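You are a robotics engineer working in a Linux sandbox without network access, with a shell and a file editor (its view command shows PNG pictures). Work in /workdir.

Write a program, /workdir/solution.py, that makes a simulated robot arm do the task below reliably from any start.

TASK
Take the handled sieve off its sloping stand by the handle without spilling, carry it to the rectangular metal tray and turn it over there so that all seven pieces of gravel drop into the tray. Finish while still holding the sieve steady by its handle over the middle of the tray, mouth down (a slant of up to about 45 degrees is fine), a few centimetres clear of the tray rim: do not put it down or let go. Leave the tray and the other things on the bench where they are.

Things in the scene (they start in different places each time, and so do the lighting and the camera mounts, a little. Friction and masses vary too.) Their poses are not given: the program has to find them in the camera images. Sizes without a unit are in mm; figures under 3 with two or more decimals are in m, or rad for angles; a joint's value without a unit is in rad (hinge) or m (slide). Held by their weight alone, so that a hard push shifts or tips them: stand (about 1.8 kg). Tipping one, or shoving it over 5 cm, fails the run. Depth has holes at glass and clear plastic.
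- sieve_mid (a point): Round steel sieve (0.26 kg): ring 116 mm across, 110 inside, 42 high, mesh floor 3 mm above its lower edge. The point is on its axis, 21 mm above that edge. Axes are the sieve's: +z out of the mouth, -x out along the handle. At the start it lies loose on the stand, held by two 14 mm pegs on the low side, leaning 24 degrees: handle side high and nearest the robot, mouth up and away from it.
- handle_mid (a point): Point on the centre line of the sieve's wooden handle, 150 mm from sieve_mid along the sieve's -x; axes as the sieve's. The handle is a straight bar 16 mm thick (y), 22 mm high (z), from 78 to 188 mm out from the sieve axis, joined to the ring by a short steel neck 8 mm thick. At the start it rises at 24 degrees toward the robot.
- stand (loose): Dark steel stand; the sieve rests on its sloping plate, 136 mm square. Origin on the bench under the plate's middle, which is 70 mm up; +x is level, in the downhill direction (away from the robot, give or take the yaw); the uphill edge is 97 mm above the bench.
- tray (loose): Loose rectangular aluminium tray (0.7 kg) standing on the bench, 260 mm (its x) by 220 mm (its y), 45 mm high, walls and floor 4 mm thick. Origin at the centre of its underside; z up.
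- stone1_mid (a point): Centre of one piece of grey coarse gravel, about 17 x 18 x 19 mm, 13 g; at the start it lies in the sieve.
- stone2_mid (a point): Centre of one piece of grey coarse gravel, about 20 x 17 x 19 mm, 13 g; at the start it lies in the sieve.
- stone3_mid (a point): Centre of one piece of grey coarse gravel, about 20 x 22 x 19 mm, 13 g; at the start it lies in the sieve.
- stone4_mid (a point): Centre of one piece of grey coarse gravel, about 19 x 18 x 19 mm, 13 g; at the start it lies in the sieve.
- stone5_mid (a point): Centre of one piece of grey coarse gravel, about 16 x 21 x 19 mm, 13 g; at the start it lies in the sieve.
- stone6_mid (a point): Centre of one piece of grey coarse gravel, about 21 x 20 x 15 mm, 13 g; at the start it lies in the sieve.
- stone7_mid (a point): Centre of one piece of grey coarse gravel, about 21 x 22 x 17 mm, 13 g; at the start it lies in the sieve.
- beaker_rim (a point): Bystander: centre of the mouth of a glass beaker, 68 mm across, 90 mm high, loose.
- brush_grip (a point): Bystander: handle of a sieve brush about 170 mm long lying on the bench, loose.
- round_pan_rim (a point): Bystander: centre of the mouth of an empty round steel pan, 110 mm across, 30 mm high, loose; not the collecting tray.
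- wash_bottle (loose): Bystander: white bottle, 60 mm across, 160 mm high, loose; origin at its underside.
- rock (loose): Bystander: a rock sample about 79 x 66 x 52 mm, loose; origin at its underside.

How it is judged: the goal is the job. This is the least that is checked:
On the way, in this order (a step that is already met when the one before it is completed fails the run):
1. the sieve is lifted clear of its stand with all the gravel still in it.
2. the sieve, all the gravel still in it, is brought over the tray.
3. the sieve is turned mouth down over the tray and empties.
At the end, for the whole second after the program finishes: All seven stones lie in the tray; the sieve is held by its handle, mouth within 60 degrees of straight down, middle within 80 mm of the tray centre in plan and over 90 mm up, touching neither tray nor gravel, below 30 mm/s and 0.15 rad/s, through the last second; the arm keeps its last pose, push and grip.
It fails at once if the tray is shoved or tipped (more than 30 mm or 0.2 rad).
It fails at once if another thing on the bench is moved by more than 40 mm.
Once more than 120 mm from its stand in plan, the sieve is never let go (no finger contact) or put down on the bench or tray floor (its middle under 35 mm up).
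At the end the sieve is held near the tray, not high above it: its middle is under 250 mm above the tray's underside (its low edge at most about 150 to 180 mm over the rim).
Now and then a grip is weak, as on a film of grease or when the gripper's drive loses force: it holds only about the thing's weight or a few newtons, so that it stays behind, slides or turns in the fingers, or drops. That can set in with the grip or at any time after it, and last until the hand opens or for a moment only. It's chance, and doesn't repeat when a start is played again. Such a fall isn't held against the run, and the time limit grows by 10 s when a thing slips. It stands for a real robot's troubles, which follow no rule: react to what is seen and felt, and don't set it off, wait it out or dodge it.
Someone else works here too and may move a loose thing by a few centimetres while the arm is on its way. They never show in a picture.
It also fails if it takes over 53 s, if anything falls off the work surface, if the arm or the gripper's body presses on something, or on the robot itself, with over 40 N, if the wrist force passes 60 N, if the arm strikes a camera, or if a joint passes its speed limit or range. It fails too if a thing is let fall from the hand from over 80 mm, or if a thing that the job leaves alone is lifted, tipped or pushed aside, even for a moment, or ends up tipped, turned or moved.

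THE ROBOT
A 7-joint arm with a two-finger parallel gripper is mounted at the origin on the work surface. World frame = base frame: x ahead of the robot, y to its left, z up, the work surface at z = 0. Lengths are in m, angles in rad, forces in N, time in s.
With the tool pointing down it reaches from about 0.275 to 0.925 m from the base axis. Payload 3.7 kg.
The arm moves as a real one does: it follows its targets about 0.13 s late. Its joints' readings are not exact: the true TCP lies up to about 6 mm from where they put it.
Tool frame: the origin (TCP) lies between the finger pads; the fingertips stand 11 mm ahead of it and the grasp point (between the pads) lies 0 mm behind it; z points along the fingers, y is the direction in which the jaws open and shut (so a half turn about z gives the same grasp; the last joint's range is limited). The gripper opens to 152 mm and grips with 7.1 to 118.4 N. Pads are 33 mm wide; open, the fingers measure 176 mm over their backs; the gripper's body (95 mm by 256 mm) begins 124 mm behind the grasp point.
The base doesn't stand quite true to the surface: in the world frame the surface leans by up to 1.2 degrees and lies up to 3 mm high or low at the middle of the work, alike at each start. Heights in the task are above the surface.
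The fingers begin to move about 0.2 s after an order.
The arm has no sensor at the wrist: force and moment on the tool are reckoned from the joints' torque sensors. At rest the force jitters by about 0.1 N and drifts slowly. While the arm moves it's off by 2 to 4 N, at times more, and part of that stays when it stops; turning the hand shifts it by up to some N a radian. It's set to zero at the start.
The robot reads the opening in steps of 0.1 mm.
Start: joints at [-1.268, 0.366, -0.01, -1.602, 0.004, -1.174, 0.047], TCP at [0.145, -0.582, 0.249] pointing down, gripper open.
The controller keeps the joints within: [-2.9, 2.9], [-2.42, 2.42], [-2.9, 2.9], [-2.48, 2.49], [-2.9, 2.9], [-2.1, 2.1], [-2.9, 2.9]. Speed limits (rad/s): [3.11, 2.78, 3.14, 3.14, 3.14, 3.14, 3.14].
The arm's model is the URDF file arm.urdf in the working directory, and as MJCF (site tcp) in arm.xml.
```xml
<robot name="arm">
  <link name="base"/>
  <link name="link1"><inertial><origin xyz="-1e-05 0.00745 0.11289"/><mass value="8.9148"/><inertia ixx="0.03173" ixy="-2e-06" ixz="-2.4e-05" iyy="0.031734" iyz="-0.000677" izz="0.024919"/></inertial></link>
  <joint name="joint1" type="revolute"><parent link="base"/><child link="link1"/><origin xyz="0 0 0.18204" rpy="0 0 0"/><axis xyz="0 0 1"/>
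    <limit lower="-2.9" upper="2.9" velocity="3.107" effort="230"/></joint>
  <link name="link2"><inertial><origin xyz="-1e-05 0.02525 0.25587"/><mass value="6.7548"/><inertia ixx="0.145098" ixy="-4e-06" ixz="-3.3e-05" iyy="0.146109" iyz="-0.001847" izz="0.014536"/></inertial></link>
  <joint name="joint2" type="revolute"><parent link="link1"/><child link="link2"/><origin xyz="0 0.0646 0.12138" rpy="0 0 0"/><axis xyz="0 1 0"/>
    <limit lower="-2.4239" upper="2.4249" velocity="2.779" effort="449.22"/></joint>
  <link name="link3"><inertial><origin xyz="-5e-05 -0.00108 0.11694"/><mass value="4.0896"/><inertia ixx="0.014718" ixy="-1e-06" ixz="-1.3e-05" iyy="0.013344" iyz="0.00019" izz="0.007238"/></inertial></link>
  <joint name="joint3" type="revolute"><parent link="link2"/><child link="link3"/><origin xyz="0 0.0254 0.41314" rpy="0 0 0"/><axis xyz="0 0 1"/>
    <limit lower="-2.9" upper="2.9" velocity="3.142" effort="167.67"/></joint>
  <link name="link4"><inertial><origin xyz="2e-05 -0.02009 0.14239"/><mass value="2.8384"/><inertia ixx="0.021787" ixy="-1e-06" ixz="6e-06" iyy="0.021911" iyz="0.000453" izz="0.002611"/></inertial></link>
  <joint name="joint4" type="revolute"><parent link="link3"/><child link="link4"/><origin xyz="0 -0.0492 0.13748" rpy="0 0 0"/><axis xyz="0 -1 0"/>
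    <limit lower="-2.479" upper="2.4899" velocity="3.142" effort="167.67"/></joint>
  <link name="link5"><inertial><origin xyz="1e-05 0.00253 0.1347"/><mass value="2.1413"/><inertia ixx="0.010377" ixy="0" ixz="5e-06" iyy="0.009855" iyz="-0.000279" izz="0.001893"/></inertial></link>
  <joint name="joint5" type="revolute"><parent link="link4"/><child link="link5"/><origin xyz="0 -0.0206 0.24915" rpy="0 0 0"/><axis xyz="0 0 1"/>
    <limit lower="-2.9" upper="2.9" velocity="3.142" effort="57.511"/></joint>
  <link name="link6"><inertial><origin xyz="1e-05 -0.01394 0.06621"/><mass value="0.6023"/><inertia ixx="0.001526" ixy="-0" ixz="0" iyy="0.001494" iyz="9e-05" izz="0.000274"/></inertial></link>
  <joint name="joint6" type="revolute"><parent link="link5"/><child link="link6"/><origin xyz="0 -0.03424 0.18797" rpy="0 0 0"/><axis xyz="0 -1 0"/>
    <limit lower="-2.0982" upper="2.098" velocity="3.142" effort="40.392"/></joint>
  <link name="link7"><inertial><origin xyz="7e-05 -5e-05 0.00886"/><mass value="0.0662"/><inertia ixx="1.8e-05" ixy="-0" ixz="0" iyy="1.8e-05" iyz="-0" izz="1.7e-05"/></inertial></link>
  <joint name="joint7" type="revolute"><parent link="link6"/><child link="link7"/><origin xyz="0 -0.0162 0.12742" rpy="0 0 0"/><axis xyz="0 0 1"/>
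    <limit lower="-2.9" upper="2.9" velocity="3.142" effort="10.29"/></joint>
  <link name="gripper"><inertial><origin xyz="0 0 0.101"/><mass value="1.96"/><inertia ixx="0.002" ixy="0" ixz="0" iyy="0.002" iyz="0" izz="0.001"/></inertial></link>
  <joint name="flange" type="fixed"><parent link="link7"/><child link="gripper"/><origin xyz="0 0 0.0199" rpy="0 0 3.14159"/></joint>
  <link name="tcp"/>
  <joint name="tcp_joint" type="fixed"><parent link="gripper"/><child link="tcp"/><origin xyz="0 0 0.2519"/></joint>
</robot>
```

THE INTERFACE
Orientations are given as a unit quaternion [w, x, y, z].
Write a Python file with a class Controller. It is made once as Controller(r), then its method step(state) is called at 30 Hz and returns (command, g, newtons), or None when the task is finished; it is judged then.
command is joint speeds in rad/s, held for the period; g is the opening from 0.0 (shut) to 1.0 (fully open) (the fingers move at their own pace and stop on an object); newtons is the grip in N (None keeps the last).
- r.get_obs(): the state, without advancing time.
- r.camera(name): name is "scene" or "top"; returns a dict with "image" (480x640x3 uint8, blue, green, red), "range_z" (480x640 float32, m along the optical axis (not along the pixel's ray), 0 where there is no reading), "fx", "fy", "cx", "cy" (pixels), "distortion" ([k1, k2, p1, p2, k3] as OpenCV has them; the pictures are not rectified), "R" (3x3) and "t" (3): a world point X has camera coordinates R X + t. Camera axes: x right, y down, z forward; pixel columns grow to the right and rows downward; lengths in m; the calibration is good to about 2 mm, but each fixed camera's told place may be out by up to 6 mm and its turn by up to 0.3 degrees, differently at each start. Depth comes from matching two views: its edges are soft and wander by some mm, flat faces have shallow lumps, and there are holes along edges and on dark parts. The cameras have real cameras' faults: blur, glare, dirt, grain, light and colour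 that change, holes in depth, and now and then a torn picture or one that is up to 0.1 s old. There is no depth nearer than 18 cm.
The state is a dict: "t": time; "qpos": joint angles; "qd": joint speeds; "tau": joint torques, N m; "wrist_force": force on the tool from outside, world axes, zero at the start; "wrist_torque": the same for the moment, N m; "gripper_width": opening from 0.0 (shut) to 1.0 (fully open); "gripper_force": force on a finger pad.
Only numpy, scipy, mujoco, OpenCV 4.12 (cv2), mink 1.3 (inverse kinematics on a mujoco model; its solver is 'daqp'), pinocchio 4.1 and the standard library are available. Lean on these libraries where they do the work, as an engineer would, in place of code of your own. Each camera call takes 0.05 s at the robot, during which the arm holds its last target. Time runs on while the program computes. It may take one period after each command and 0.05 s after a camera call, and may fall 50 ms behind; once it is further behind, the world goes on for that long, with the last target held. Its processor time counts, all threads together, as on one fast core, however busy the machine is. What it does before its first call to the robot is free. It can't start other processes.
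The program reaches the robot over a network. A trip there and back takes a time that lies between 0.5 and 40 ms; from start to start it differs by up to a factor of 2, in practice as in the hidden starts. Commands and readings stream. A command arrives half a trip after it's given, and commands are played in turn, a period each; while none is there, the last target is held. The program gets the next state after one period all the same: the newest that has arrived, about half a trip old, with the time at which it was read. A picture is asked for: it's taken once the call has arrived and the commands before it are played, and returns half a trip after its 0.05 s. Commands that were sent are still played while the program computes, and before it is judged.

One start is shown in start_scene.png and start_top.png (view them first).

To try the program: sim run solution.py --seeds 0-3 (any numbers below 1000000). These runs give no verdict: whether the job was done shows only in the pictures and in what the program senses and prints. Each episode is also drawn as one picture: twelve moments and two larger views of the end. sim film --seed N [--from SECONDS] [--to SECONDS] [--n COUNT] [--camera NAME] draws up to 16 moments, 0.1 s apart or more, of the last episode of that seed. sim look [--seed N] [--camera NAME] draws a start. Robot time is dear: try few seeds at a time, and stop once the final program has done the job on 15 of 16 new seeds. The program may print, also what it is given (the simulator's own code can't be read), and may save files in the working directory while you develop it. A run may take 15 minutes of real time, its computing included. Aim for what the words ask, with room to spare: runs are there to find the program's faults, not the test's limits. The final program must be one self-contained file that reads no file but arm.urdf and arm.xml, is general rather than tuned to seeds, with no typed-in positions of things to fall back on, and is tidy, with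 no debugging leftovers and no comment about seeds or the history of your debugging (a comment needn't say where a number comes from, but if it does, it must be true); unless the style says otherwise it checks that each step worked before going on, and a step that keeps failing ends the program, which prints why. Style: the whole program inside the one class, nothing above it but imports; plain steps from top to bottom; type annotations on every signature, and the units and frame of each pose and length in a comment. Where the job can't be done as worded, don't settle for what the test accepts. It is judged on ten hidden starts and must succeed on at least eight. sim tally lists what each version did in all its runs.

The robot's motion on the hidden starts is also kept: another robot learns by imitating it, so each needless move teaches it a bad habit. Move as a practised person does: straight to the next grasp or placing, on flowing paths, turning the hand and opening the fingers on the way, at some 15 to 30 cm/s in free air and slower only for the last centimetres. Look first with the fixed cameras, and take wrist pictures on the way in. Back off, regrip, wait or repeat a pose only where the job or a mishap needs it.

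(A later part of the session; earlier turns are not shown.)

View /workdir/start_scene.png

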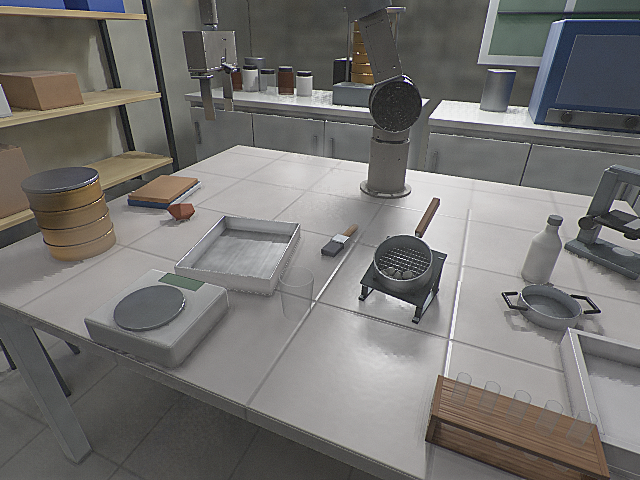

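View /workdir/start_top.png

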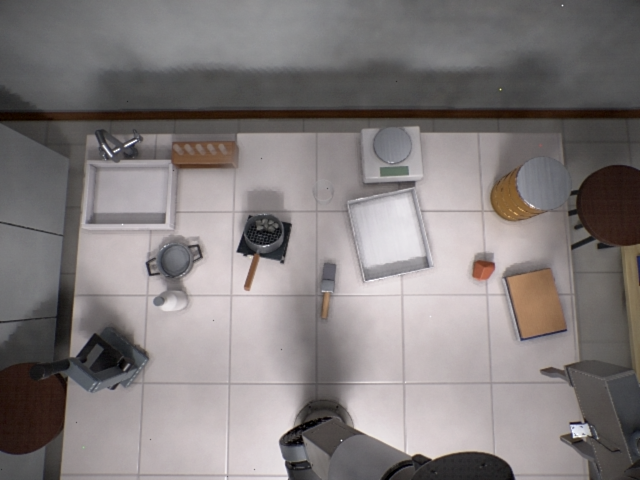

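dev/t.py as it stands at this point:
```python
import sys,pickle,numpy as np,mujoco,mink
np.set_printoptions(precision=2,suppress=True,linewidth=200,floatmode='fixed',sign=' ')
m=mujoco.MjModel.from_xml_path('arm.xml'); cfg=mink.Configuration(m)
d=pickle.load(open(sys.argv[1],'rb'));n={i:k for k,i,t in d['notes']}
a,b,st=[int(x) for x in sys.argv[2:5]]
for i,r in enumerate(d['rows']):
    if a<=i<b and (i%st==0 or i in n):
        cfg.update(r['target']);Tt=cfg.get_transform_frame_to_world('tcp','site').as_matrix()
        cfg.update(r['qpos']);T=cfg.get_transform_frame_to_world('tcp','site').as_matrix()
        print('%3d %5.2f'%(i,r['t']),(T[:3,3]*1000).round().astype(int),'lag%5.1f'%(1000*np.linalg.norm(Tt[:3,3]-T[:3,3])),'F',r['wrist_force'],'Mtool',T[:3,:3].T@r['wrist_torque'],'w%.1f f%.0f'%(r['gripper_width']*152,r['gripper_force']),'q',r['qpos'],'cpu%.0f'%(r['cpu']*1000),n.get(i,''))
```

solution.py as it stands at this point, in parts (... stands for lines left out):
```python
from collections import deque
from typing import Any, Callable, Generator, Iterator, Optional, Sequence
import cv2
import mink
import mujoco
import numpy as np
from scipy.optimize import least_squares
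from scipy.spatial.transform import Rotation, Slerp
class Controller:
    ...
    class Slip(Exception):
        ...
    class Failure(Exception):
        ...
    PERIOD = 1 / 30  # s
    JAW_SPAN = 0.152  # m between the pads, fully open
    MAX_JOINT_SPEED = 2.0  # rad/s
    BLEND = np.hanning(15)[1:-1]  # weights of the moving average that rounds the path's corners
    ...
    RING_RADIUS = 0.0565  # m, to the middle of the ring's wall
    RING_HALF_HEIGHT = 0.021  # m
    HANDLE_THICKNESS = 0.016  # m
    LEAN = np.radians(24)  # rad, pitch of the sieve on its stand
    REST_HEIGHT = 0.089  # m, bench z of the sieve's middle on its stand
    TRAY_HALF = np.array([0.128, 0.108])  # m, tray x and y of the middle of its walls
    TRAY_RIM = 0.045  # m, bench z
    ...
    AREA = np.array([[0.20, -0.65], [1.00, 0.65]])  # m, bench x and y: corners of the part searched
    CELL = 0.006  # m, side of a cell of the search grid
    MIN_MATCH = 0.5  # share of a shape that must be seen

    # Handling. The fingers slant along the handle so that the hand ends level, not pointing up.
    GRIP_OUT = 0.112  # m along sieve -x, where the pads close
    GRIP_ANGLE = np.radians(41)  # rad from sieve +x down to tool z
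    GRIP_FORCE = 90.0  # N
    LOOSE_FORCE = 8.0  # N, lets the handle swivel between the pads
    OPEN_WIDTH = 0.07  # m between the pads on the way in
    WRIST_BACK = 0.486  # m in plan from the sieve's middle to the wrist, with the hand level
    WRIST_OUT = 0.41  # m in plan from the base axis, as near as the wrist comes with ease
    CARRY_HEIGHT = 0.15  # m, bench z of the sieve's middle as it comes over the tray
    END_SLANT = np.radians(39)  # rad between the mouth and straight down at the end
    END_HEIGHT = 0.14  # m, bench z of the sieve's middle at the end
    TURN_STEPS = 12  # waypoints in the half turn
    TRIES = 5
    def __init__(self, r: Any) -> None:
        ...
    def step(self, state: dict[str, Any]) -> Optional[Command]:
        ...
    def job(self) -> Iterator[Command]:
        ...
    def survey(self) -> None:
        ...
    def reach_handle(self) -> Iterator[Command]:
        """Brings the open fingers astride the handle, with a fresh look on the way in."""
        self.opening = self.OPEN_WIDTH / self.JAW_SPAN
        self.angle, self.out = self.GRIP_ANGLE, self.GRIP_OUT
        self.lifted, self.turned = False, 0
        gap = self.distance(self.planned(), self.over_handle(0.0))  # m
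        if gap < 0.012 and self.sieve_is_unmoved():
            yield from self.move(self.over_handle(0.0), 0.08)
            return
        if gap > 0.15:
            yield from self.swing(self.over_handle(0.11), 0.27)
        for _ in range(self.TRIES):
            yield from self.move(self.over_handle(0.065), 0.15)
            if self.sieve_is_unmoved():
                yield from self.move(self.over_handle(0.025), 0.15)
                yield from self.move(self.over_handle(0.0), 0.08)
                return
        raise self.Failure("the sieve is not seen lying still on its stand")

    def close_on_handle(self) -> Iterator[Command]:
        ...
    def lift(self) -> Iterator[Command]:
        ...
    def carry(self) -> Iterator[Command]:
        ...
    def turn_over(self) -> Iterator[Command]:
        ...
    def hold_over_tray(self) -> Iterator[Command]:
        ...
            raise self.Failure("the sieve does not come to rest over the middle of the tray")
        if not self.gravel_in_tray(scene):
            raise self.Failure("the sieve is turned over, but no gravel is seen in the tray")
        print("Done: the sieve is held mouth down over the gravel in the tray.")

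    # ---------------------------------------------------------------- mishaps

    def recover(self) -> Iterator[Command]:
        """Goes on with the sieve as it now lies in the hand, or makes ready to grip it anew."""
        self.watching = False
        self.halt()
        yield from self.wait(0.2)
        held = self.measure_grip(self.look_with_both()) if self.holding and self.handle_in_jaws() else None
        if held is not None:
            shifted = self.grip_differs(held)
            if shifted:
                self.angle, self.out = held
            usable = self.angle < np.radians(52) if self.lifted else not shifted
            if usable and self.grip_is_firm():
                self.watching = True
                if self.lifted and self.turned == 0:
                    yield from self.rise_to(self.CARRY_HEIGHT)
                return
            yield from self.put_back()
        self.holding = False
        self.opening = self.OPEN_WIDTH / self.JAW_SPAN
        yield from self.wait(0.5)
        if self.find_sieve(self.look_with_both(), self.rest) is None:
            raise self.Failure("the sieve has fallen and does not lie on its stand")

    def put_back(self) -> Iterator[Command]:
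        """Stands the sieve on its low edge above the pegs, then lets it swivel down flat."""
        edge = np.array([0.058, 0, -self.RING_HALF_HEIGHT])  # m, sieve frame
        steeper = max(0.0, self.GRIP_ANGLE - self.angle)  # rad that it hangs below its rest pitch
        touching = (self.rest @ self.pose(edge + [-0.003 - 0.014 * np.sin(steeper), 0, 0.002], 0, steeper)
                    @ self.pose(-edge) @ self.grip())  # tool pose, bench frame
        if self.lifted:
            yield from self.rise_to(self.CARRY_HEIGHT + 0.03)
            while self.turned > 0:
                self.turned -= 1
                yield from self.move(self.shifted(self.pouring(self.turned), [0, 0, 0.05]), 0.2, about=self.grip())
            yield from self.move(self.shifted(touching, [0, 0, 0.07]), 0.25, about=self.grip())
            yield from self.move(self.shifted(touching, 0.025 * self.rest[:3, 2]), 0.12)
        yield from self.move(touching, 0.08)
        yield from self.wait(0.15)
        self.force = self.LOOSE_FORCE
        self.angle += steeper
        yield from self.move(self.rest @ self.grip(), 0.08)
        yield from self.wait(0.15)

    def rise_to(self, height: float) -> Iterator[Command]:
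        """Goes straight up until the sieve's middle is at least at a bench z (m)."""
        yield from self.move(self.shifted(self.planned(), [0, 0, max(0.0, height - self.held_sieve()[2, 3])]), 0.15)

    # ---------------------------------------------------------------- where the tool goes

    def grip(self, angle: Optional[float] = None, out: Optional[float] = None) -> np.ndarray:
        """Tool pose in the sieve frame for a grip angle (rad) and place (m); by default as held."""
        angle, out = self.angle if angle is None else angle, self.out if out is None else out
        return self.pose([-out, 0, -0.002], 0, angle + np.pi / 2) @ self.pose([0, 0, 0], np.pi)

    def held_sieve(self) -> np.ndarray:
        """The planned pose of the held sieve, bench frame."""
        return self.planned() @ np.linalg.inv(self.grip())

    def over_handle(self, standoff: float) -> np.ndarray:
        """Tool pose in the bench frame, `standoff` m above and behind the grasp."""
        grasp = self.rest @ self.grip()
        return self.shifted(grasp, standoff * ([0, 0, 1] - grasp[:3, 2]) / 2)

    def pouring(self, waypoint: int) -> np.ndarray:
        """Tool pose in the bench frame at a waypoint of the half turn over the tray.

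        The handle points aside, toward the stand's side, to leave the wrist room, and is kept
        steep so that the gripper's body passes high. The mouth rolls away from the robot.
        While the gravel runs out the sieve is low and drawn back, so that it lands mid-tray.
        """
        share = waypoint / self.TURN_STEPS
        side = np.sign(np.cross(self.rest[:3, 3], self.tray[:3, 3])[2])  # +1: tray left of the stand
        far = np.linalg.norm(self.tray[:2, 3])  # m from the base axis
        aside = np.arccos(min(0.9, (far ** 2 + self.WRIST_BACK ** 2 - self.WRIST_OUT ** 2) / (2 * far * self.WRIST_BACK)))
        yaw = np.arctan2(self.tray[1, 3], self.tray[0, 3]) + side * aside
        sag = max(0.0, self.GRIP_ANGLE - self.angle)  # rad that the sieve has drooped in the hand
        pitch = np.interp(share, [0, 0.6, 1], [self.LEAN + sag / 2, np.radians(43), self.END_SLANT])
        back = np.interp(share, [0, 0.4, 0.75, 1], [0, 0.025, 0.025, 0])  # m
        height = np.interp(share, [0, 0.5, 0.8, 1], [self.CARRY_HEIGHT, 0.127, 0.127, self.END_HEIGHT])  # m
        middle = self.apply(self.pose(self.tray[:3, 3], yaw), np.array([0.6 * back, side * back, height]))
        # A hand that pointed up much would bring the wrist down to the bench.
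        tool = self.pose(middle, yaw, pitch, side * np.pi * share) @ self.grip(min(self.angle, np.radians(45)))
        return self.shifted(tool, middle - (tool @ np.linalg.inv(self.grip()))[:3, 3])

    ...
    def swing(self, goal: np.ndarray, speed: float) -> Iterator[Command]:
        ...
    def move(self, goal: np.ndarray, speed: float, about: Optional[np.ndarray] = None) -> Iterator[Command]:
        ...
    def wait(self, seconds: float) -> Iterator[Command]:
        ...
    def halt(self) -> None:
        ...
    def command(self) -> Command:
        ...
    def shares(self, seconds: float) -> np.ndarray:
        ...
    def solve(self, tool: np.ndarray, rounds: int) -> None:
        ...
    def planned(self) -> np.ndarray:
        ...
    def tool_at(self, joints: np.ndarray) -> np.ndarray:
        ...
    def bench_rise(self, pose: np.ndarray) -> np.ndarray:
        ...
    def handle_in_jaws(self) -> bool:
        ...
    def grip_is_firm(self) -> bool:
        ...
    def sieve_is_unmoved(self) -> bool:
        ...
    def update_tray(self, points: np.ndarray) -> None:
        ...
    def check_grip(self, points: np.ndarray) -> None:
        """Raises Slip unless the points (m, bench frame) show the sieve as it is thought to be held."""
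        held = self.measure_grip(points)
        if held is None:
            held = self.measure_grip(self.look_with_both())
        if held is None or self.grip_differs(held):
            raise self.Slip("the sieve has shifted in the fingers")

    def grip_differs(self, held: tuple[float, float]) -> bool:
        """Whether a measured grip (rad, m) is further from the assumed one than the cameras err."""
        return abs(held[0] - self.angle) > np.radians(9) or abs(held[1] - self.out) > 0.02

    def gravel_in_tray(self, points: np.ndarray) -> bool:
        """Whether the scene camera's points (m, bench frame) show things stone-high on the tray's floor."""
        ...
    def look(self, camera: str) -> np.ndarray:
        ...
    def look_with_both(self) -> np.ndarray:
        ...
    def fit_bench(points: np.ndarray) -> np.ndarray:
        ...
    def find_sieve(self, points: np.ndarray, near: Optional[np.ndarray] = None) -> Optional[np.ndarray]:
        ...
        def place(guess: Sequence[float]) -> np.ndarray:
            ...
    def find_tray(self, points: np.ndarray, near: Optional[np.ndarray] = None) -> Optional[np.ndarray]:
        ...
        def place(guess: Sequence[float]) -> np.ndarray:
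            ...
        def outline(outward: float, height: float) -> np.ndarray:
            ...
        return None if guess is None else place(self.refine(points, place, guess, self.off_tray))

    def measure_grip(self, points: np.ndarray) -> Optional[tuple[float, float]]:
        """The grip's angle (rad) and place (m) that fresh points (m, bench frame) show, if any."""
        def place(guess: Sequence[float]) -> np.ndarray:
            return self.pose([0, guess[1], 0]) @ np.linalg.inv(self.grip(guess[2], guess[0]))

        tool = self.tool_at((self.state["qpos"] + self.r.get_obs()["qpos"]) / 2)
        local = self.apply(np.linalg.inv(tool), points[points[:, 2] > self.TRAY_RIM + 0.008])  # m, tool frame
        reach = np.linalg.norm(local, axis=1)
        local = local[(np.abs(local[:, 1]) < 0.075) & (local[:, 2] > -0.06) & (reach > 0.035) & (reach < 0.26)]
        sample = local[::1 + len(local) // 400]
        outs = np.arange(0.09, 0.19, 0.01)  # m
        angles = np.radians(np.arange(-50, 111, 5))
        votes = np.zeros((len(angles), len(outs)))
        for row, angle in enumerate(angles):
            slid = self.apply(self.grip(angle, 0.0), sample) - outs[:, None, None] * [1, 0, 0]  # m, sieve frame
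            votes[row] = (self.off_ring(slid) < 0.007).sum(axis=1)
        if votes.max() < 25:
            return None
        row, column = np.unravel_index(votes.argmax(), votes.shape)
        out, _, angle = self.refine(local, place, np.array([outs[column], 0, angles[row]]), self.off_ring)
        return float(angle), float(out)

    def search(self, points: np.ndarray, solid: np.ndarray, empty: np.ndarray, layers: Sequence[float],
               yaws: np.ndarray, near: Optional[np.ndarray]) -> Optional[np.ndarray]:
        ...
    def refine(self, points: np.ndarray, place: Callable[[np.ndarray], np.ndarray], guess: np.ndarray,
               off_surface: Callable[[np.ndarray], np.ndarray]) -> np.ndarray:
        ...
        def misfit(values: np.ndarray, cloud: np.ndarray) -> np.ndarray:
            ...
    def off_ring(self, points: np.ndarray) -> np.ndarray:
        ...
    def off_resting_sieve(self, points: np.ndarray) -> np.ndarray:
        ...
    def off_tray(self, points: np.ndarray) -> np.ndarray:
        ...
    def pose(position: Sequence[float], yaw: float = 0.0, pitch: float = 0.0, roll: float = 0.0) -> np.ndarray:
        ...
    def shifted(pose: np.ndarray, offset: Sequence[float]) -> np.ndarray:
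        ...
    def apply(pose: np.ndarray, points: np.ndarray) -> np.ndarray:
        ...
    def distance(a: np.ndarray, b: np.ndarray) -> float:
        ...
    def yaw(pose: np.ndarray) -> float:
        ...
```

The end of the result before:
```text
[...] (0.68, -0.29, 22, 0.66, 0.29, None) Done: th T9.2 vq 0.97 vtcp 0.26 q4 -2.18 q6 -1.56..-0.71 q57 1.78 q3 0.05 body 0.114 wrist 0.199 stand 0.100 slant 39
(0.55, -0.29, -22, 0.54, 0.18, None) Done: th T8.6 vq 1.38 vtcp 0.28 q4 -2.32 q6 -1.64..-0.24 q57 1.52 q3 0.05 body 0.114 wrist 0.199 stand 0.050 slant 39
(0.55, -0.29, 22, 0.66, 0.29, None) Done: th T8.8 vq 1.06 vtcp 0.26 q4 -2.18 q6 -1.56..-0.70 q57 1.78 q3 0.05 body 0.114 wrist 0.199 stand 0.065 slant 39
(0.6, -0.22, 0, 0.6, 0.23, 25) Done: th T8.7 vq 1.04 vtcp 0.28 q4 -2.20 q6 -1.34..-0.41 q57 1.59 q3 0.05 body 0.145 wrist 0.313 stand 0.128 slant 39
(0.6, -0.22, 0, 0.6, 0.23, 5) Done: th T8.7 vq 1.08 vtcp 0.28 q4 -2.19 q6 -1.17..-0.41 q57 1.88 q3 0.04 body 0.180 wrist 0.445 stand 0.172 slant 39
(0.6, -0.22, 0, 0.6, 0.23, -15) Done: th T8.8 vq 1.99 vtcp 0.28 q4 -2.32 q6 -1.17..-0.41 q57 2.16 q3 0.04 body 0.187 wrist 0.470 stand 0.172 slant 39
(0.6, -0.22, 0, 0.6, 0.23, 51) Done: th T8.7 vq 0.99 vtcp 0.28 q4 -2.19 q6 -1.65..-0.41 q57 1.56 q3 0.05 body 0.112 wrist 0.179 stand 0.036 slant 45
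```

```bash
cd /workdir; cat > dev/log.py <<'E'
import sys,pickle,time,numpy as np
sys.path.insert(0,'/workdir')
import solution
np.set_printoptions(precision=4,suppress=True,linewidth=160)
class Tap:
    def __init__(s,r,o): s.r=r;s.o=o
    def get_obs(s): return s.r.get_obs()
    def camera(s,n):
        c=s.r.camera(n); s.o.shots.append((n,len(s.o.rows),s.o.tag,c)); return c
class Controller(solution.Controller):
    INJ=None
    def __init__(self,r):
        self.rows=[];self.shots=[];self.tag='start';self.notes=[];self.t0=None;self.over=False
        super().__init__(Tap(r,self))
        for n in ('reach_handle','close_on_handle','lift','carry','turn_over','hold_over_tray','recover','put_back'):
            def w(*a,n=n,f=getattr(self,n)):
                self.tag=n;self.notes.append((n,len(self.rows),round(self.state['t'],1)));return f(*a)
            setattr(self,n,w)
    def measure_grip(self,p):
        h=super().measure_grip(p);print(' grip',self.tag,None if h is None else '%.1f %.0f'%(np.degrees(h[0]),h[1]*1e3));return h
    def sieve_is_unmoved(self):
        a=self.rest;u=super().sieve_is_unmoved()
        if a is not self.rest or not u: print(' sieve moved',u,(self.rest-a)[:2,3],self.yaw(self.rest)-self.yaw(a))
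        return u
    def update_tray(self,p):
        a=self.tray;super().update_tray(p)
        if self.distance(a,self.tray)>.005: print(' tray moved',(self.tray-a)[:2,3])
    def step(self,s):
        t=time.process_time()
        out=super().step(s)
        self.rows.append(dict(s,target=self.target.copy(),cpu=time.process_time()-t,g=self.opening))
        if out is None:
            fn='/workdir/data/run_%d.pkl'%(time.time_ns()//1000%10**10)
            pickle.dump(dict(rows=self.rows,shots=self.shots,notes=self.notes),open(fn,'wb'));print(fn,' '.join('%s@%d/%.1f'%n for n in self.notes))
        elif self.INJ and not self.over:
            tag,delay,dur=self.INJ
            if self.t0 is None and self.tag==tag: self.t0=len(self.rows)+delay*30
            if self.t0 is not None and len(self.rows)>=self.t0:
                if len(self.rows)>=self.t0+dur*30 or out[1]>0: self.over=True
                else: out=(out[0],out[1],7.1)
        return out
E
cat > dev/inj.sh <<'E'
#!/bin/bash
# seed tag delay duration
f=dev/inj_$1.py
printf "import sys\nsys.path.insert(0,'/workdir/dev')\nimport log\nclass Controller(log.Controller):\n    INJ=('$2',$3,$4)\n" > $f
echo "== $@"; sim run $f --seeds $1 | cut -c1-260
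E
chmod +x dev/inj.sh; dev/inj.sh 20 lift 0.2 99; dev/inj.sh 21 carry 0.7 0.1; dev/inj.sh 22 turn_over 2.3 0.15;  dev/inj.sh 23 turn_over 2.0 99
```

```text
== 20 lift 0.2 99
seed 20: ran (13.38 s, 0.51 s of it while the program computed)
  peaks (forces smoothed over 0.04 s; joint_speed as a share of its limit): {'wrist_N': 7.06, 'joint_speed': 0.27}
  printed:
    At 3.9 s: the grip has gone weak
     grip recover 37.3 110
     grip lift 37.5 114
     grip turn_over 39.4 107
     grip hold_over_tray 44.2 111
    Done: the sieve is held mouth down over the gravel in the tray.
    /workdir/data/run_3121361497.pkl reach_handle@0/0.0 close_on_handle@80/3.2 lift@95/3.7 recover@102/3.9 put_back@108/4.1 reach_handle@134/5.1 close_on_handle@135/5.3 lift@150/5.8 carry@172/6.5 turn_over@227/8.4 hold_over_tray@311/11.3
seed 20 drawn, picture: /workdir/pics/film_19_20.png
1 run
== 21 carry 0.7 0.1
seed 21: ran (13.42 s, 0.26 s of it while the program computed)
  peaks (forces smoothed over 0.04 s; joint_speed as a share of its limit): {'wrist_N': 6.85, 'joint_speed': 0.34}
  printed:
     grip lift 36.1 113
    At 7.1 s: the grip has gone weak
     grip recover 25.3 110
     grip turn_over 25.0 105
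     grip hold_over_tray 25.4 110
    Done: the sieve is held mouth down over the gravel in the tray.
    /workdir/data/run_3190794532.pkl reach_handle@0/0.0 close_on_handle@139/5.0 lift@154/5.5 carry@176/6.3 recover@198/7.1 carry@206/7.4 turn_over@240/8.6 hold_over_tray@324/11.4
seed 21 drawn, picture: /workdir/pics/film_20_21.png
1 run
== 22 turn_over 2.3 0.15
seed 22: ran (11.85 s, 0.72 s of it while the program computed)
  peaks (forces smoothed over 0.04 s; joint_speed as a share of its limit): {'wrist_N': 7.94, 'joint_speed': 0.27}
  printed:
     grip lift 35.2 112
     grip turn_over 38.7 107
    At 8.9 s: the grip has gone weak
     grip recover 45.8 113
     grip hold_over_tray 45.6 113
    Done: the sieve is held mouth down over the gravel in the tray.
    /workdir/data/run_3268251033.pkl reach_handle@0/0.0 close_on_handle@86/3.7 lift@101/4.2 carry@123/5.0 turn_over@167/6.5 recover@237/8.9 carry@243/9.1 turn_over@249/9.4 hold_over_tray@263/9.8
seed 22 drawn, picture: /workdir/pics/film_21_22.png
1 run
== 23 turn_over 2.0 99
seed 23: ran (24.44 s, 0.29 s of it while the program computed)
  peaks (forces smoothed over 0.04 s; joint_speed as a share of its limit): {'wrist_N': 17.76, 'joint_speed': 0.32}
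  printed:
     grip lift 35.4 111
     grip turn_over 39.7 106
    At 10.0 s: the grip has gone weak
     grip recover 34.6 110
     sieve moved True [ 0.0032 -0.005 ] -0.0012428889318179814
     grip lift 35.3 110
    At 17.8 s: the grip has gone weak
     grip recover 31.6 111
     grip turn_over 31.9 109
     grip hold_over_tray 30.7 108
    Done: the sieve is held mouth down over the gravel in the tray.
    /workdir/data/run_3362957020.pkl reach_handle@0/0.0 close_on_handle@138/5.0 lift@153/5.5 carry@175/6.2 turn_over@225/7.9 recover@286/10.0 put_back@292/10.2 reach_handle@457/15.8 close_on_handle@459/16.0 lift@474/16.5 carry@496/17.2 recover@511/17.8 carry@5
seed 23 drawn, picture: /workdir/pics/film_22_23.png
1 run
```

```bash
cd /workdir; python3 dev/t.py data/run_3362957020.pkl 270 540 4 | cut -c1-112; sim film --seed 23 --from 9.8 --to 16 --n 16
```

View /workdir/pics/film_22_23.png

```text
272  9.53 [ 528 -165  200] lag  3.4 F [-5.47  1.76 -5.52] Mtool [ 2.29  0.88 -0.95] w15.7 f89 q [ 0.23  0.68  0.
276  9.66 [ 532 -166  201] lag  1.5 F [-5.77  1.46 -5.46] Mtool [ 2.15  1.34 -1.07] w15.5 f90 q [ 0.25  0.71  0.
280  9.79 [ 532 -168  203] lag  2.2 F [-5.35  1.95 -5.13] Mtool [ 2.26  1.65 -0.90] w15.5 f90 q [ 0.28  0.74  0.
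284  9.93 [ 533 -170  205] lag  3.4 F [-5.55  1.16 -4.83] Mtool [ 2.00  1.82 -0.79] w15.5 f90 q [ 0.31  0.76 -0.
286  9.99 [ 533 -170  205] lag  4.0 F [-5.02  1.47 -7.22] Mtool [ 1.95  2.12 -0.56] w16.0 f7 q [ 0.33  0.77 -0.0
288 10.06 [ 533 -170  205] lag  4.0 F [-4.67  2.30 -6.74] Mtool [ 2.09  2.14 -0.39] w16.1 f7 q [ 0.34  0.78 -0.0
292 10.19 [ 532 -169  204] lag  2.5 F [-5.00  1.90 -5.07] Mtool [ 2.26  2.29 -0.58] w16.3 f7 q [ 0.36  0.79 -0.0
296 10.43 [ 534 -168  205] lag  2.3 F [-4.54  0.82 -4.64] Mtool [ 1.84  2.17 -0.44] w16.0 f7 q [ 0.37  0.79 -0.0
300 10.56 [ 533 -167  206] lag 12.7 F [-4.84  0.30 -4.63] Mtool [ 1.74  2.12 -0.49] w16.0 f7 q [ 0.37  0.79 -0.0
304 10.69 [ 533 -167  213] lag 24.4 F [-5.32  0.97 -6.66] Mtool [ 1.91  2.38 -0.57] w16.0 f7 q [ 0.37  0.78 -0.0
308 10.82 [ 532 -168  233] lag 18.7 F [-5.41  0.57 -5.56] Mtool [ 1.62  2.13 -0.44] w16.0 f7 q [ 0.38  0.75 -0.0
312 10.96 [ 533 -166  250] lag  4.4 F [-5.92  1.65 -4.68] Mtool [ 1.79  1.84 -0.33] w16.0 f7 q [ 0.38  0.72 -0.0
316 11.09 [ 534 -162  255] lag  4.8 F [-5.16  0.69 -4.36] Mtool [ 1.63  1.91 -0.57] w16.0 f7 q [ 0.36  0.70 -0.0
320 11.22 [ 534 -161  254] lag  5.3 F [-4.55  0.82 -3.79] Mtool [ 1.95  1.74 -0.73] w16.0 f7 q [ 0.34  0.69 -0.0
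324 11.36 [ 531 -161  253] lag  4.6 F [-4.09  1.08 -4.83] Mtool [ 2.03  1.47 -0.70] w16.0 f7 q [ 0.32  0.68 -0.0
328 11.49 [ 529 -159  253] lag  4.3 F [-3.60  0.49 -4.38] Mtool [ 2.04  1.09 -0.64] w16.0 f7 q [ 0.30  0.66 -0.0
332 11.62 [ 528 -157  252] lag  4.5 F [-3.48  1.20 -4.35] Mtool [ 2.08  0.77 -0.71] w16.0 f7 q [ 0.28  0.63 -0.0
336 11.76 [ 527 -154  251] lag  5.3 F [-3.18  1.29 -5.06] Mtool [ 1.93  0.45 -0.70] w16.0 f7 q [ 0.25  0.59 -0.0
340 11.89 [ 530 -150  251] lag  5.1 F [-3.24  1.24 -4.29] Mtool [ 2.02  0.04 -0.66] w16.0 f7 q [ 0.24  0.55 -0.0
344 12.03 [ 534 -145  252] lag  6.2 F [-1.90  1.48 -4.06] Mtool [ 1.77 -0.13 -0.60] w16.0 f7 q [ 0.22  0.51 -0.0
348 12.16 [ 535 -140  252] lag  6.3 F [-2.17  1.41 -4.25] Mtool [ 1.54 -0.45 -0.62] w16.1 f7 q [ 0.20  0.46 -0.0
352 12.29 [ 537 -136  251] lag  6.4 F [-1.41  1.29 -4.01] Mtool [ 1.22 -0.61 -0.52] w16.0 f7 q [ 0.19  0.40 -0.0
356 12.43 [ 538 -132  251] lag  6.5 F [-0.68  0.95 -3.12] Mtool [ 1.02 -0.84 -0.31] w15.9 f7 q [ 0.18  0.34 -0.0
360 12.56 [ 539 -128  250] lag  6.8 F [-0.62  1.35 -3.81] Mtool [ 0.53 -1.12 -0.35] w15.9 f7 q [ 0.17  0.28 -0.0
364 12.69 [ 539 -121  248] lag 12.0 F [-1.00  2.07 -3.65] Mtool [ 0.42 -1.20 -0.38] w15.9 f7 q [ 0.16  0.23 -0.0
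368 12.82 [ 536 -116  248] lag 32.1 F [-1.45 -0.91 -2.92] Mtool [-0.05 -0.95 -0.33] w15.9 f7 q [ 0.16  0.18 -0.0
372 12.96 [534 -96 246] lag 41.5 F [-1.69 -0.17 -2.48] Mtool [-0.12 -1.00 -0.37] w15.9 f7 q [ 0.18  0.15 -0.03 -
376 13.09 [534 -63 241] lag 37.2 F [-1.61  3.32 -3.66] Mtool [ 0.15 -1.20 -0.60] w15.9 f7 q [ 0.21  0.14  0.00 -
380 13.22 [532 -32 236] lag 34.5 F [-0.50  1.18 -1.92] Mtool [ 0.19 -1.23 -0.10] w15.9 f7 q [ 0.26  0.13  0.02 -
384 13.36 [530  -3 233] lag 34.1 F [-2.21  0.96 -1.94] Mtool [ 0.25 -1.19 -0.28] w15.9 f7 q [ 0.31  0.13  0.03 -
388 13.49 [ 529   25  231] lag 33.7 F [-1.39  1.39 -3.37] Mtool [ 0.03 -1.21 -0.35] w15.9 f7 q [ 0.35  0.13  0.0
392 13.62 [ 528   54  229] lag 33.5 F [-1.54  1.53 -4.08] Mtool [-0.07 -1.20 -0.42] w15.9 f7 q [ 0.40  0.13  0.0
396 13.76 [ 527   82  229] lag 33.6 F [-0.76  1.29 -3.59] Mtool [-0.11 -1.25 -0.27] w15.9 f7 q [ 0.45  0.13  0.0
400 13.89 [ 526  109  227] lag 33.8 F [-1.98  1.39 -2.68] Mtool [ 0.08 -1.16 -0.40] w15.9 f7 q [ 0.50  0.13  0.0
404 14.03 [ 524  135  222] lag 34.5 F [-3.50 -1.11  2.78] Mtool [-0.81 -0.48 -0.31] w16.0 f7 q [ 0.54  0.14  0.0
408 14.16 [ 520  159  217] lag 37.9 F [-4.50 -1.74  1.19] Mtool [-1.41 -0.32 -0.54] w22.5 f8 q [ 0.58  0.16  0.0
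412 14.29 [ 522  187  214] lag 36.4 F [-3.75 -1.90  1.38] Mtool [-1.84 -0.30 -0.53] w34.5 f9 q [ 0.62  0.17  0.0
416 14.43 [ 522  214  210] lag 32.5 F [-3.78 -2.21  0.72] Mtool [-1.67 -0.56 -0.46] w46.4 f8 q [ 0.65  0.19  0.0
420 14.56 [ 525  242  206] lag 19.2 F [-2.38 -0.50  0.88] Mtool [-1.10 -0.66 -0.31] w39.4 f6 q [ 0.68  0.21  0.0
424 14.69 [ 528  258  196] lag 19.4 F [-4.06  1.86 -0.54] Mtool [ 0.25 -0.79 -0.82] w16.0 f13 q [ 0.70  0.24  0.
428 14.82 [ 536  262  184] lag 22.7 F [-0.42  4.09  0.13] Mtool [ 0.17 -0.66 -0.36] w15.9 f8 q [ 0.71  0.27  0.0
432 14.96 [ 538  258  167] lag 17.6 F [-0.44  2.74 -0.90] Mtool [ 0.12 -0.67 -0.37] w15.9 f7 q [ 0.72  0.29 -0.0
436 15.09 [ 535  256  153] lag 13.6 F [-1.01  1.95 -1.06] Mtool [ 0.11 -0.68 -0.40] w15.9 f7 q [ 0.72  0.31 -0.0
440 15.22 [ 531  257  143] lag  8.6 F [-3.53  5.00  1.03] Mtool [ 0.37 -1.19 -0.43] w15.9 f7 q [ 0.73  0.32 -0.0
444 15.36 [ 529  258  138] lag  5.0 F [-8.30  4.66 12.18] Mtool [ 0.09 -1.06 -0.42] w15.9 f8 q [ 0.74  0.33 -0.0
448 15.49 [ 529  258  135] lag  3.3 F [-10.43   4.84  13.69] Mtool [-0.03 -1.42 -0.44] w15.9 f8 q [ 0.74  0.33 -
452 15.62 [ 529  258  133] lag  2.0 F [-2.97  3.94  1.07] Mtool [ 0.38 -0.82 -0.54] w36.8 f0 q [ 0.74  0.34 -0.0
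456 15.76 [ 529  258  133] lag  1.8 F [-3.03  3.99  0.93] Mtool [ 0.36 -0.83 -0.57] w64.4 f0 q [ 0.74  0.34 -0.0
457 15.79 [ 529  258  133] lag  1.8 F [-3.04  3.97  0.82] Mtool [ 0.36 -0.82 -0.58] w67.3 f0 q [ 0.74  0.34 -0.0
459 16.01 [ 529  258  133] lag  2.1 F [-3.02  3.93  0.80] Mtool [ 0.37 -0.81 -0.56] w70.0 f0 q [ 0.74  0.34 -0.0
460 16.04 [ 529  258  133] lag  2.5 F [-2.99  3.98  0.77] Mtool [ 0.36 -0.82 -0.57] w70.0 f0 q [ 0.74  0.34 -0.0
464 16.18 [ 529  258  133] lag  5.1 F [-3.28  4.32  0.97] Mtool [ 0.35 -0.87 -0.55] w70.0 f0 q [ 0.74  0.34 -0.0
468 16.31 [ 531  255  133] lag  3.8 F [-2.36  3.86 -0.09] Mtool [ 0.18 -0.82 -0.56] w56.1 f0 q [ 0.73  0.34 -0.0
472 16.44 [ 532  251  132] lag  0.7 F [-2.10  4.82 -0.55] Mtool [ 0.61 -0.94 -0.55] w27.2 f0 q [ 0.72  0.34 -0.0
474 16.51 [ 533  252  132] lag  1.1 F [  0.54  11.56   4.85] Mtool [ 1.19  0.24 -0.67] w15.7 f89 q [ 0.72  0.34 
476 16.57 [ 533  251  132] lag  1.2 F [-6.01  6.12 10.86] Mtool [ 0.57 -0.07 -0.88] w15.7 f89 q [ 0.72  0.34 -0.
480 16.71 [ 533  251  132] lag  4.2 F [-8.19  7.52 11.81] Mtool [ 0.78 -0.45 -0.91] w15.7 f89 q [ 0.72  0.34 -0.
484 16.84 [ 534  251  132] lag 15.1 F [-4.63  9.22 12.68] Mtool [ 1.69  0.48 -0.91] w15.7 f89 q [ 0.71  0.34 -0.
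488 16.98 [ 534  248  136] lag 24.9 F [-5.48  6.66 -2.88] Mtool [ 1.05 -2.30 -0.66] w15.7 f89 q [ 0.70  0.33 -0.
492 17.11 [ 537  244  149] lag 28.6 F [-2.96  3.06 -1.89] Mtool [ 0.40 -1.26 -0.57] w15.7 f89 q [ 0.68  0.31  0.
496 17.24 [ 539  243  165] lag 28.5 F [-1.67  3.81 -3.13] Mtool [ 0.12 -1.32 -0.50] w15.7 f89 q [ 0.67  0.29  0.
500 17.43 [ 540  240  186] lag 24.1 F [-2.01  3.64 -3.70] Mtool [ 0.17 -1.35 -0.52] w15.7 f89 q [ 0.67  0.25  0.
504 17.56 [ 538  232  200] lag 30.2 F [-2.83  5.61 -3.09] Mtool [ 0.28 -1.51 -0.53] w15.7 f89 q [ 0.66  0.23  0.
508 17.69 [ 541  212  212] lag 34.9 F [-1.96  4.50  0.80] Mtool [ 0.55 -1.03 -0.62] w15.7 f89 q [ 0.64  0.20  0.
511 17.79 [ 541  192  214] lag 28.2 F [-2.06  2.06 -0.66] Mtool [ 0.23 -0.73 -0.63] w15.8 f29 q [ 0.63  0.19 -0.
512 17.82 [ 540  184  213] lag 20.7 F [-3.53  5.45 -7.20] Mtool [ 0.75 -4.29 -0.42] w15.7 f90 q [ 0.63  0.19 -0.
516 17.96 [ 536  165  210] lag  1.4 F [-2.73  0.80 -3.05] Mtool [-0.22 -1.20 -0.60] w15.5 f90 q [ 0.61  0.19 -0.
518 18.12 [ 536  164  210] lag  0.8 F [-2.77  3.43 -2.42] Mtool [ 0.26 -1.30 -0.61] w15.5 f90 q [ 0.61  0.19 -0.
520 18.19 [ 536  164  210] lag  0.8 F [-2.69  3.43 -2.64] Mtool [ 0.22 -1.30 -0.62] w15.5 f90 q [ 0.61  0.19 -0.
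524 18.32 [ 535  164  209] lag 10.1 F [-2.38  3.68 -2.98] Mtool [ 0.21 -1.29 -0.65] w15.5 f90 q [ 0.61  0.19 -0.
528 18.46 [ 535  157  209] lag 27.2 F [-2.82  5.36 -2.60] Mtool [ 0.50 -1.34 -0.72] w15.5 f90 q [ 0.60  0.18 -0.
532 18.59 [ 535  136  209] lag 33.3 F [-2.02  3.57 -2.83] Mtool [ 0.21 -1.35 -0.55] w15.5 f90 q [ 0.58  0.18 -0.
536 18.73 [ 534  108  209] lag 32.9 F [-2.63  3.40 -2.70] Mtool [ 0.21 -1.34 -0.63] w15.5 f90 q [ 0.55  0.17 -0.
picture: /workdir/pics/part_2_23.png
```

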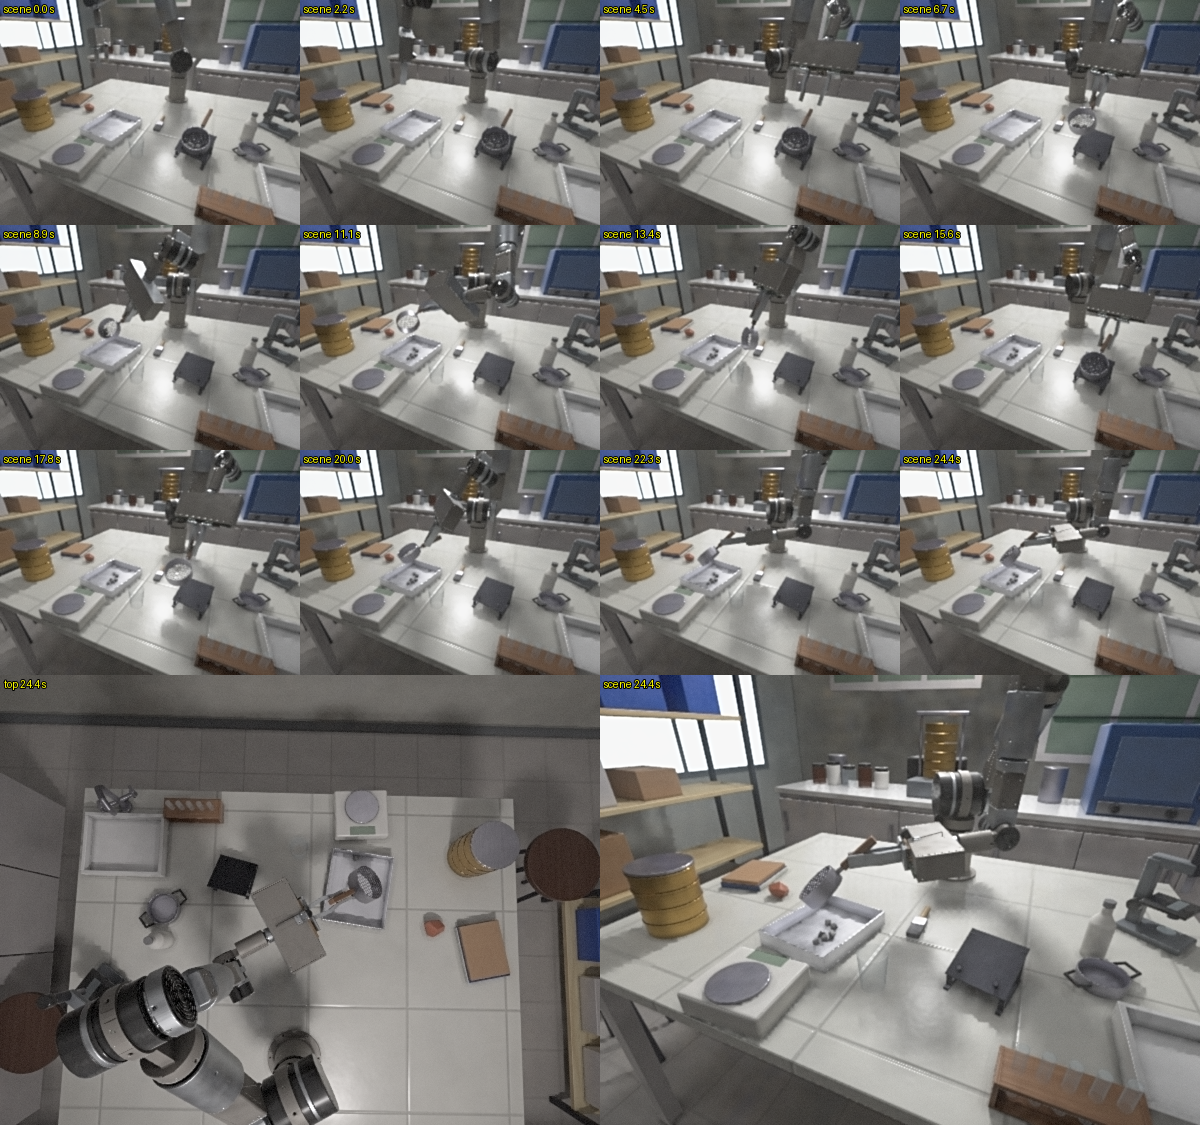

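```bash
cd /workdir; python3 - <<'E'
s=open('solution.py').read()
def rep(a,b):
    global s
    assert s.count(a)==1,(s.count(a),a)
    s=s.replace(a,b)
a=s.index("    def recover(");b=s.index("    # ---------------------------------------------------------------- where the tool")
s=s[:a]+'''    def recover(self) -> Iterator[Command]:
        """Goes on with the sieve as it now lies in the hand, or makes ready to grip it anew."""
        self.watching = False
        self.halt()
        yield from self.wait(0.15)
        if self.holding and self.handle_in_jaws():
            shifted = self.update_grip()
            usable = self.angle < self.MAX_GRIP_ANGLE if self.lifted else not shifted
            if usable and self.grip_is_firm():
                self.watching = True
                if self.lifted and shifted and self.turned == 0:
                    yield from self.rise(self.CARRY_HEIGHT - self.held_sieve()[2, 3])
                return
            if self.lifted:
                yield from self.return_to_stand()
            if self.distance(self.held_sieve(), self.rest) > 0.008:
                yield from self.lay_on_stand()
        self.holding = False
        self.opening = self.OPEN_WIDTH / self.JAW_SPAN
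        yield from self.wait(0.4)
        seen = self.find_sieve(self.look_with_both(), self.rest)
        if seen is None:
            raise self.Failure("the sieve has fallen and does not lie on its stand")
        self.rest = seen

    def return_to_stand(self) -> Iterator[Command]:
        """Turns the sieve back and brings it over the stand, high enough for it to hang freely."""
        height = self.out + 0.19  # m, bench z of the TCP
        yield from self.rise(height - self.planned()[2, 3])
        upright = [self.pouring(waypoint) for waypoint in reversed(range(self.turned))]  # tool poses, bench frame
        for tool in upright + [self.rest @ self.grip(self.GRIP_ANGLE)]:
            yield from self.move(self.shifted(tool, [0, 0, height - tool[2, 3]]), 0.25)
        yield from self.wait(0.5)
        if not self.handle_in_jaws():
            raise self.Failure("the sieve has fallen on the way back to its stand")
        self.update_grip()
        yield from self.move(self.shifted(self.on_edge(), 0.025 * self.rest[:3, 2]), 0.18)

    def lay_on_stand(self) -> Iterator[Command]:
        """Stands the sieve on its low edge, then lets it swivel down flat between loosened pads."""
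        yield from self.move(self.on_edge(), 0.08)
        yield from self.wait(0.15)
        self.force = self.LOOSE_FORCE
        yield from self.move(self.rest @ self.grip(self.angle + self.droop()), 0.08)
        yield from self.wait(0.15)

    def rise(self, way: float) -> Iterator[Command]:
        """Goes straight up by `way` m, if that is more than nothing."""
        yield from self.move(self.shifted(self.planned(), [0, 0, max(0.0, way)]), 0.18)

'''+s[b:]
rep('''    def over_handle(''','''    def droop(self) -> float:
        """The angle (rad) by which the upright sieve has sunk in the fingers."""
        return max(0.0, self.GRIP_ANGLE - self.angle)

    def on_edge(self) -> np.ndarray:
        """Tool pose in the bench frame with the held sieve's low edge on the plate, short of the pegs."""
        edge = np.array([self.RING_RADIUS, 0, -self.RING_HALF_HEIGHT])  # m, sieve frame
        spot = edge + [-0.004 - 0.014 * np.sin(self.droop()), 0, 0.002]  # m, frame of the resting sieve
        return self.rest @ self.pose(spot, 0, self.droop()) @ self.pose(-edge) @ self.grip()

    def over_handle(''')
rep('''        sag = max(0.0, self.GRIP_ANGLE - self.angle)  # rad that the sieve has drooped in the hand
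''','')
rep("self.LEAN + sag / 2","self.LEAN + self.droop() / 2")
rep("    GRIP_FORCE = 90","    MAX_GRIP_ANGLE = np.radians(52)  # rad; beyond it the mouth cannot be turned far enough down\n    GRIP_FORCE = 90")
rep('''    def grip_differs(''','''    def update_grip(self) -> bool:
        """Looks how the sieve lies in the resting hand; says whether it has shifted."""
        held = self.measure_grip(self.look_with_both())
        if held is None:
            raise self.Failure("the sieve is no longer seen in the hand")
        shifted = self.grip_differs(held)
        if shifted:
            self.angle, self.out = held
        return shifted

    def grip_differs(''')
rep("if gap < 0.012 and self.sieve_is_unmoved():","if gap < 0.012:")
rep('''self.tool_at((self.state["qpos"] + self.r.get_obs()["qpos"]) / 2)''','''self.tool_at(self.state["qpos"])''')
open('solution.py','w').write(s)
E
sed -i "s/'put_back')/'return_to_stand','lay_on_stand')/; s/else: out=(out\[0\],out\[1\],7.1)/else: out=(out[0],out[1],7.1) if dur!=98 else (out[0],.135,7.1)/" dev/log.py
dev/inj.sh 24 lift 0.75 99; dev/inj.sh 25 carry 0.8 99; dev/inj.sh 26 hold_over_tray 0.2 0.3;  dev/inj.sh 27 lift 0.6 98
```

```text
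== 24 lift 0.75 99
seed 24: ran (12.71 s, 0.42 s of it while the program computed)
  peaks (forces smoothed over 0.04 s; joint_speed as a share of its limit): {'wrist_N': 23.12, 'joint_speed': 0.28}
  printed:
    At 4.1 s: the grip has gone weak
     grip recover 37.3 109
     grip lift 35.4 112
     grip turn_over 37.8 114
     grip hold_over_tray 41.3 117
    Done: the sieve is held mouth down over the gravel in the tray.
    /workdir/data/run_3493988192.pkl reach_handle@0/0.0 close_on_handle@85/3.4 lift@100/3.9 recover@106/4.1 reach_handle@122/4.7 close_on_handle@124/4.9 lift@139/5.4 carry@161/6.1 turn_over@211/7.9 hold_over_tray@295/10.7
seed 24 drawn, picture: /workdir/pics/film_23_24.png
1 run
== 25 carry 0.8 99
seed 25: ran (23.71 s, 0.62 s of it while the program computed)
  peaks (forces smoothed over 0.04 s; joint_speed as a share of its limit): {'wrist_N': 19.61, 'joint_speed': 0.28}
  printed:
     grip lift 30.1 112
    At 6.1 s: the sieve has shifted in the fingers
     grip recover 37.9 113
     grip lift 38.3 113
    At 7.5 s: the grip has gone weak
     grip recover 3.6 118
     grip return_to_stand -45.0 126
     grip lift 34.2 110
     grip turn_over 39.8 118
     grip hold_over_tray 36.7 116
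    Stopped: the sieve is turned over, but no gravel is seen in the tray
    /workdir/data/run_3586172163.pkl reach_handle@0/0.0 close_on_handle@127/4.9 lift@142/5.4 recover@164/6.1 lift@168/6.3 carry@174/6.6 recover@199/7.5 return_to_stand@203/7.6 lay_on_stand@291/10.8 reach_handle@410/14.7 close_on_handle@438/15.8 lift@453/16.3 c
seed 25 drawn, picture: /workdir/pics/film_24_25.png
1 run
== 26 hold_over_tray 0.2 0.3
seed 26: ran (23.22 s, 0.33 s of it while the program computed)
  peaks (forces smoothed over 0.04 s; joint_speed as a share of its limit): {'wrist_N': 16.23, 'joint_speed': 0.63}
  printed:
     grip lift 33.6 111
     grip turn_over 39.7 116
    At 10.8 s: the grip has gone weak
     grip recover 69.7 117
     grip return_to_stand -10.1 182
     sieve moved False [0. 0.] 0.0
     sieve moved False [0. 0.] 0.0
     sieve moved False [0. 0.] 0.0
     sieve moved False [0. 0.] 0.0
     sieve moved False [-0.0471  0.0071] -0.47482745447116464
    Stopped: the sieve is not seen lying still on its stand
    /workdir/data/run_3686108600.pkl reach_handle@0/0.0 close_on_handle@128/4.7 lift@143/5.2 carry@165/6.0 turn_over@214/7.7 hold_over_tray@298/10.5 recover@305/10.8 return_to_stand@309/10.9 lay_on_stand@479/16.8 reach_handle@584/20.2
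seed 26 drawn, picture: /workdir/pics/film_25_26.png
1 run
== 27 lift 0.6 98
seed 27: ran (16.49 s, 0.78 s of it while the program computed)
  peaks (forces smoothed over 0.04 s; joint_speed as a share of its limit): {'wrist_N': 5.52, 'joint_speed': 0.59}
  printed:
    At 5.0 s: the grip has gone weak
     grip recover 19.8 111
     sieve moved False [ 0.0002 -0.0005] 0.08907441485889359
     sieve moved False [0.0001 0.001 ] -0.41497979537801466
     grip lift 38.9 113
     grip turn_over 39.4 112
     grip hold_over_tray 42.3 112
    Done: the sieve is held mouth down over the gravel in the tray.
    /workdir/data/run_3770931608.pkl reach_handle@0/0.0 close_on_handle@89/3.8 lift@104/4.3 recover@123/5.0 lay_on_stand@127/5.1 reach_handle@179/6.9 close_on_handle@224/8.7 lift@239/9.2 carry@261/9.9 turn_over@309/11.6 hold_over_tray@393/14.4
seed 27 drawn, picture: /workdir/pics/film_26_27.png
1 run
```

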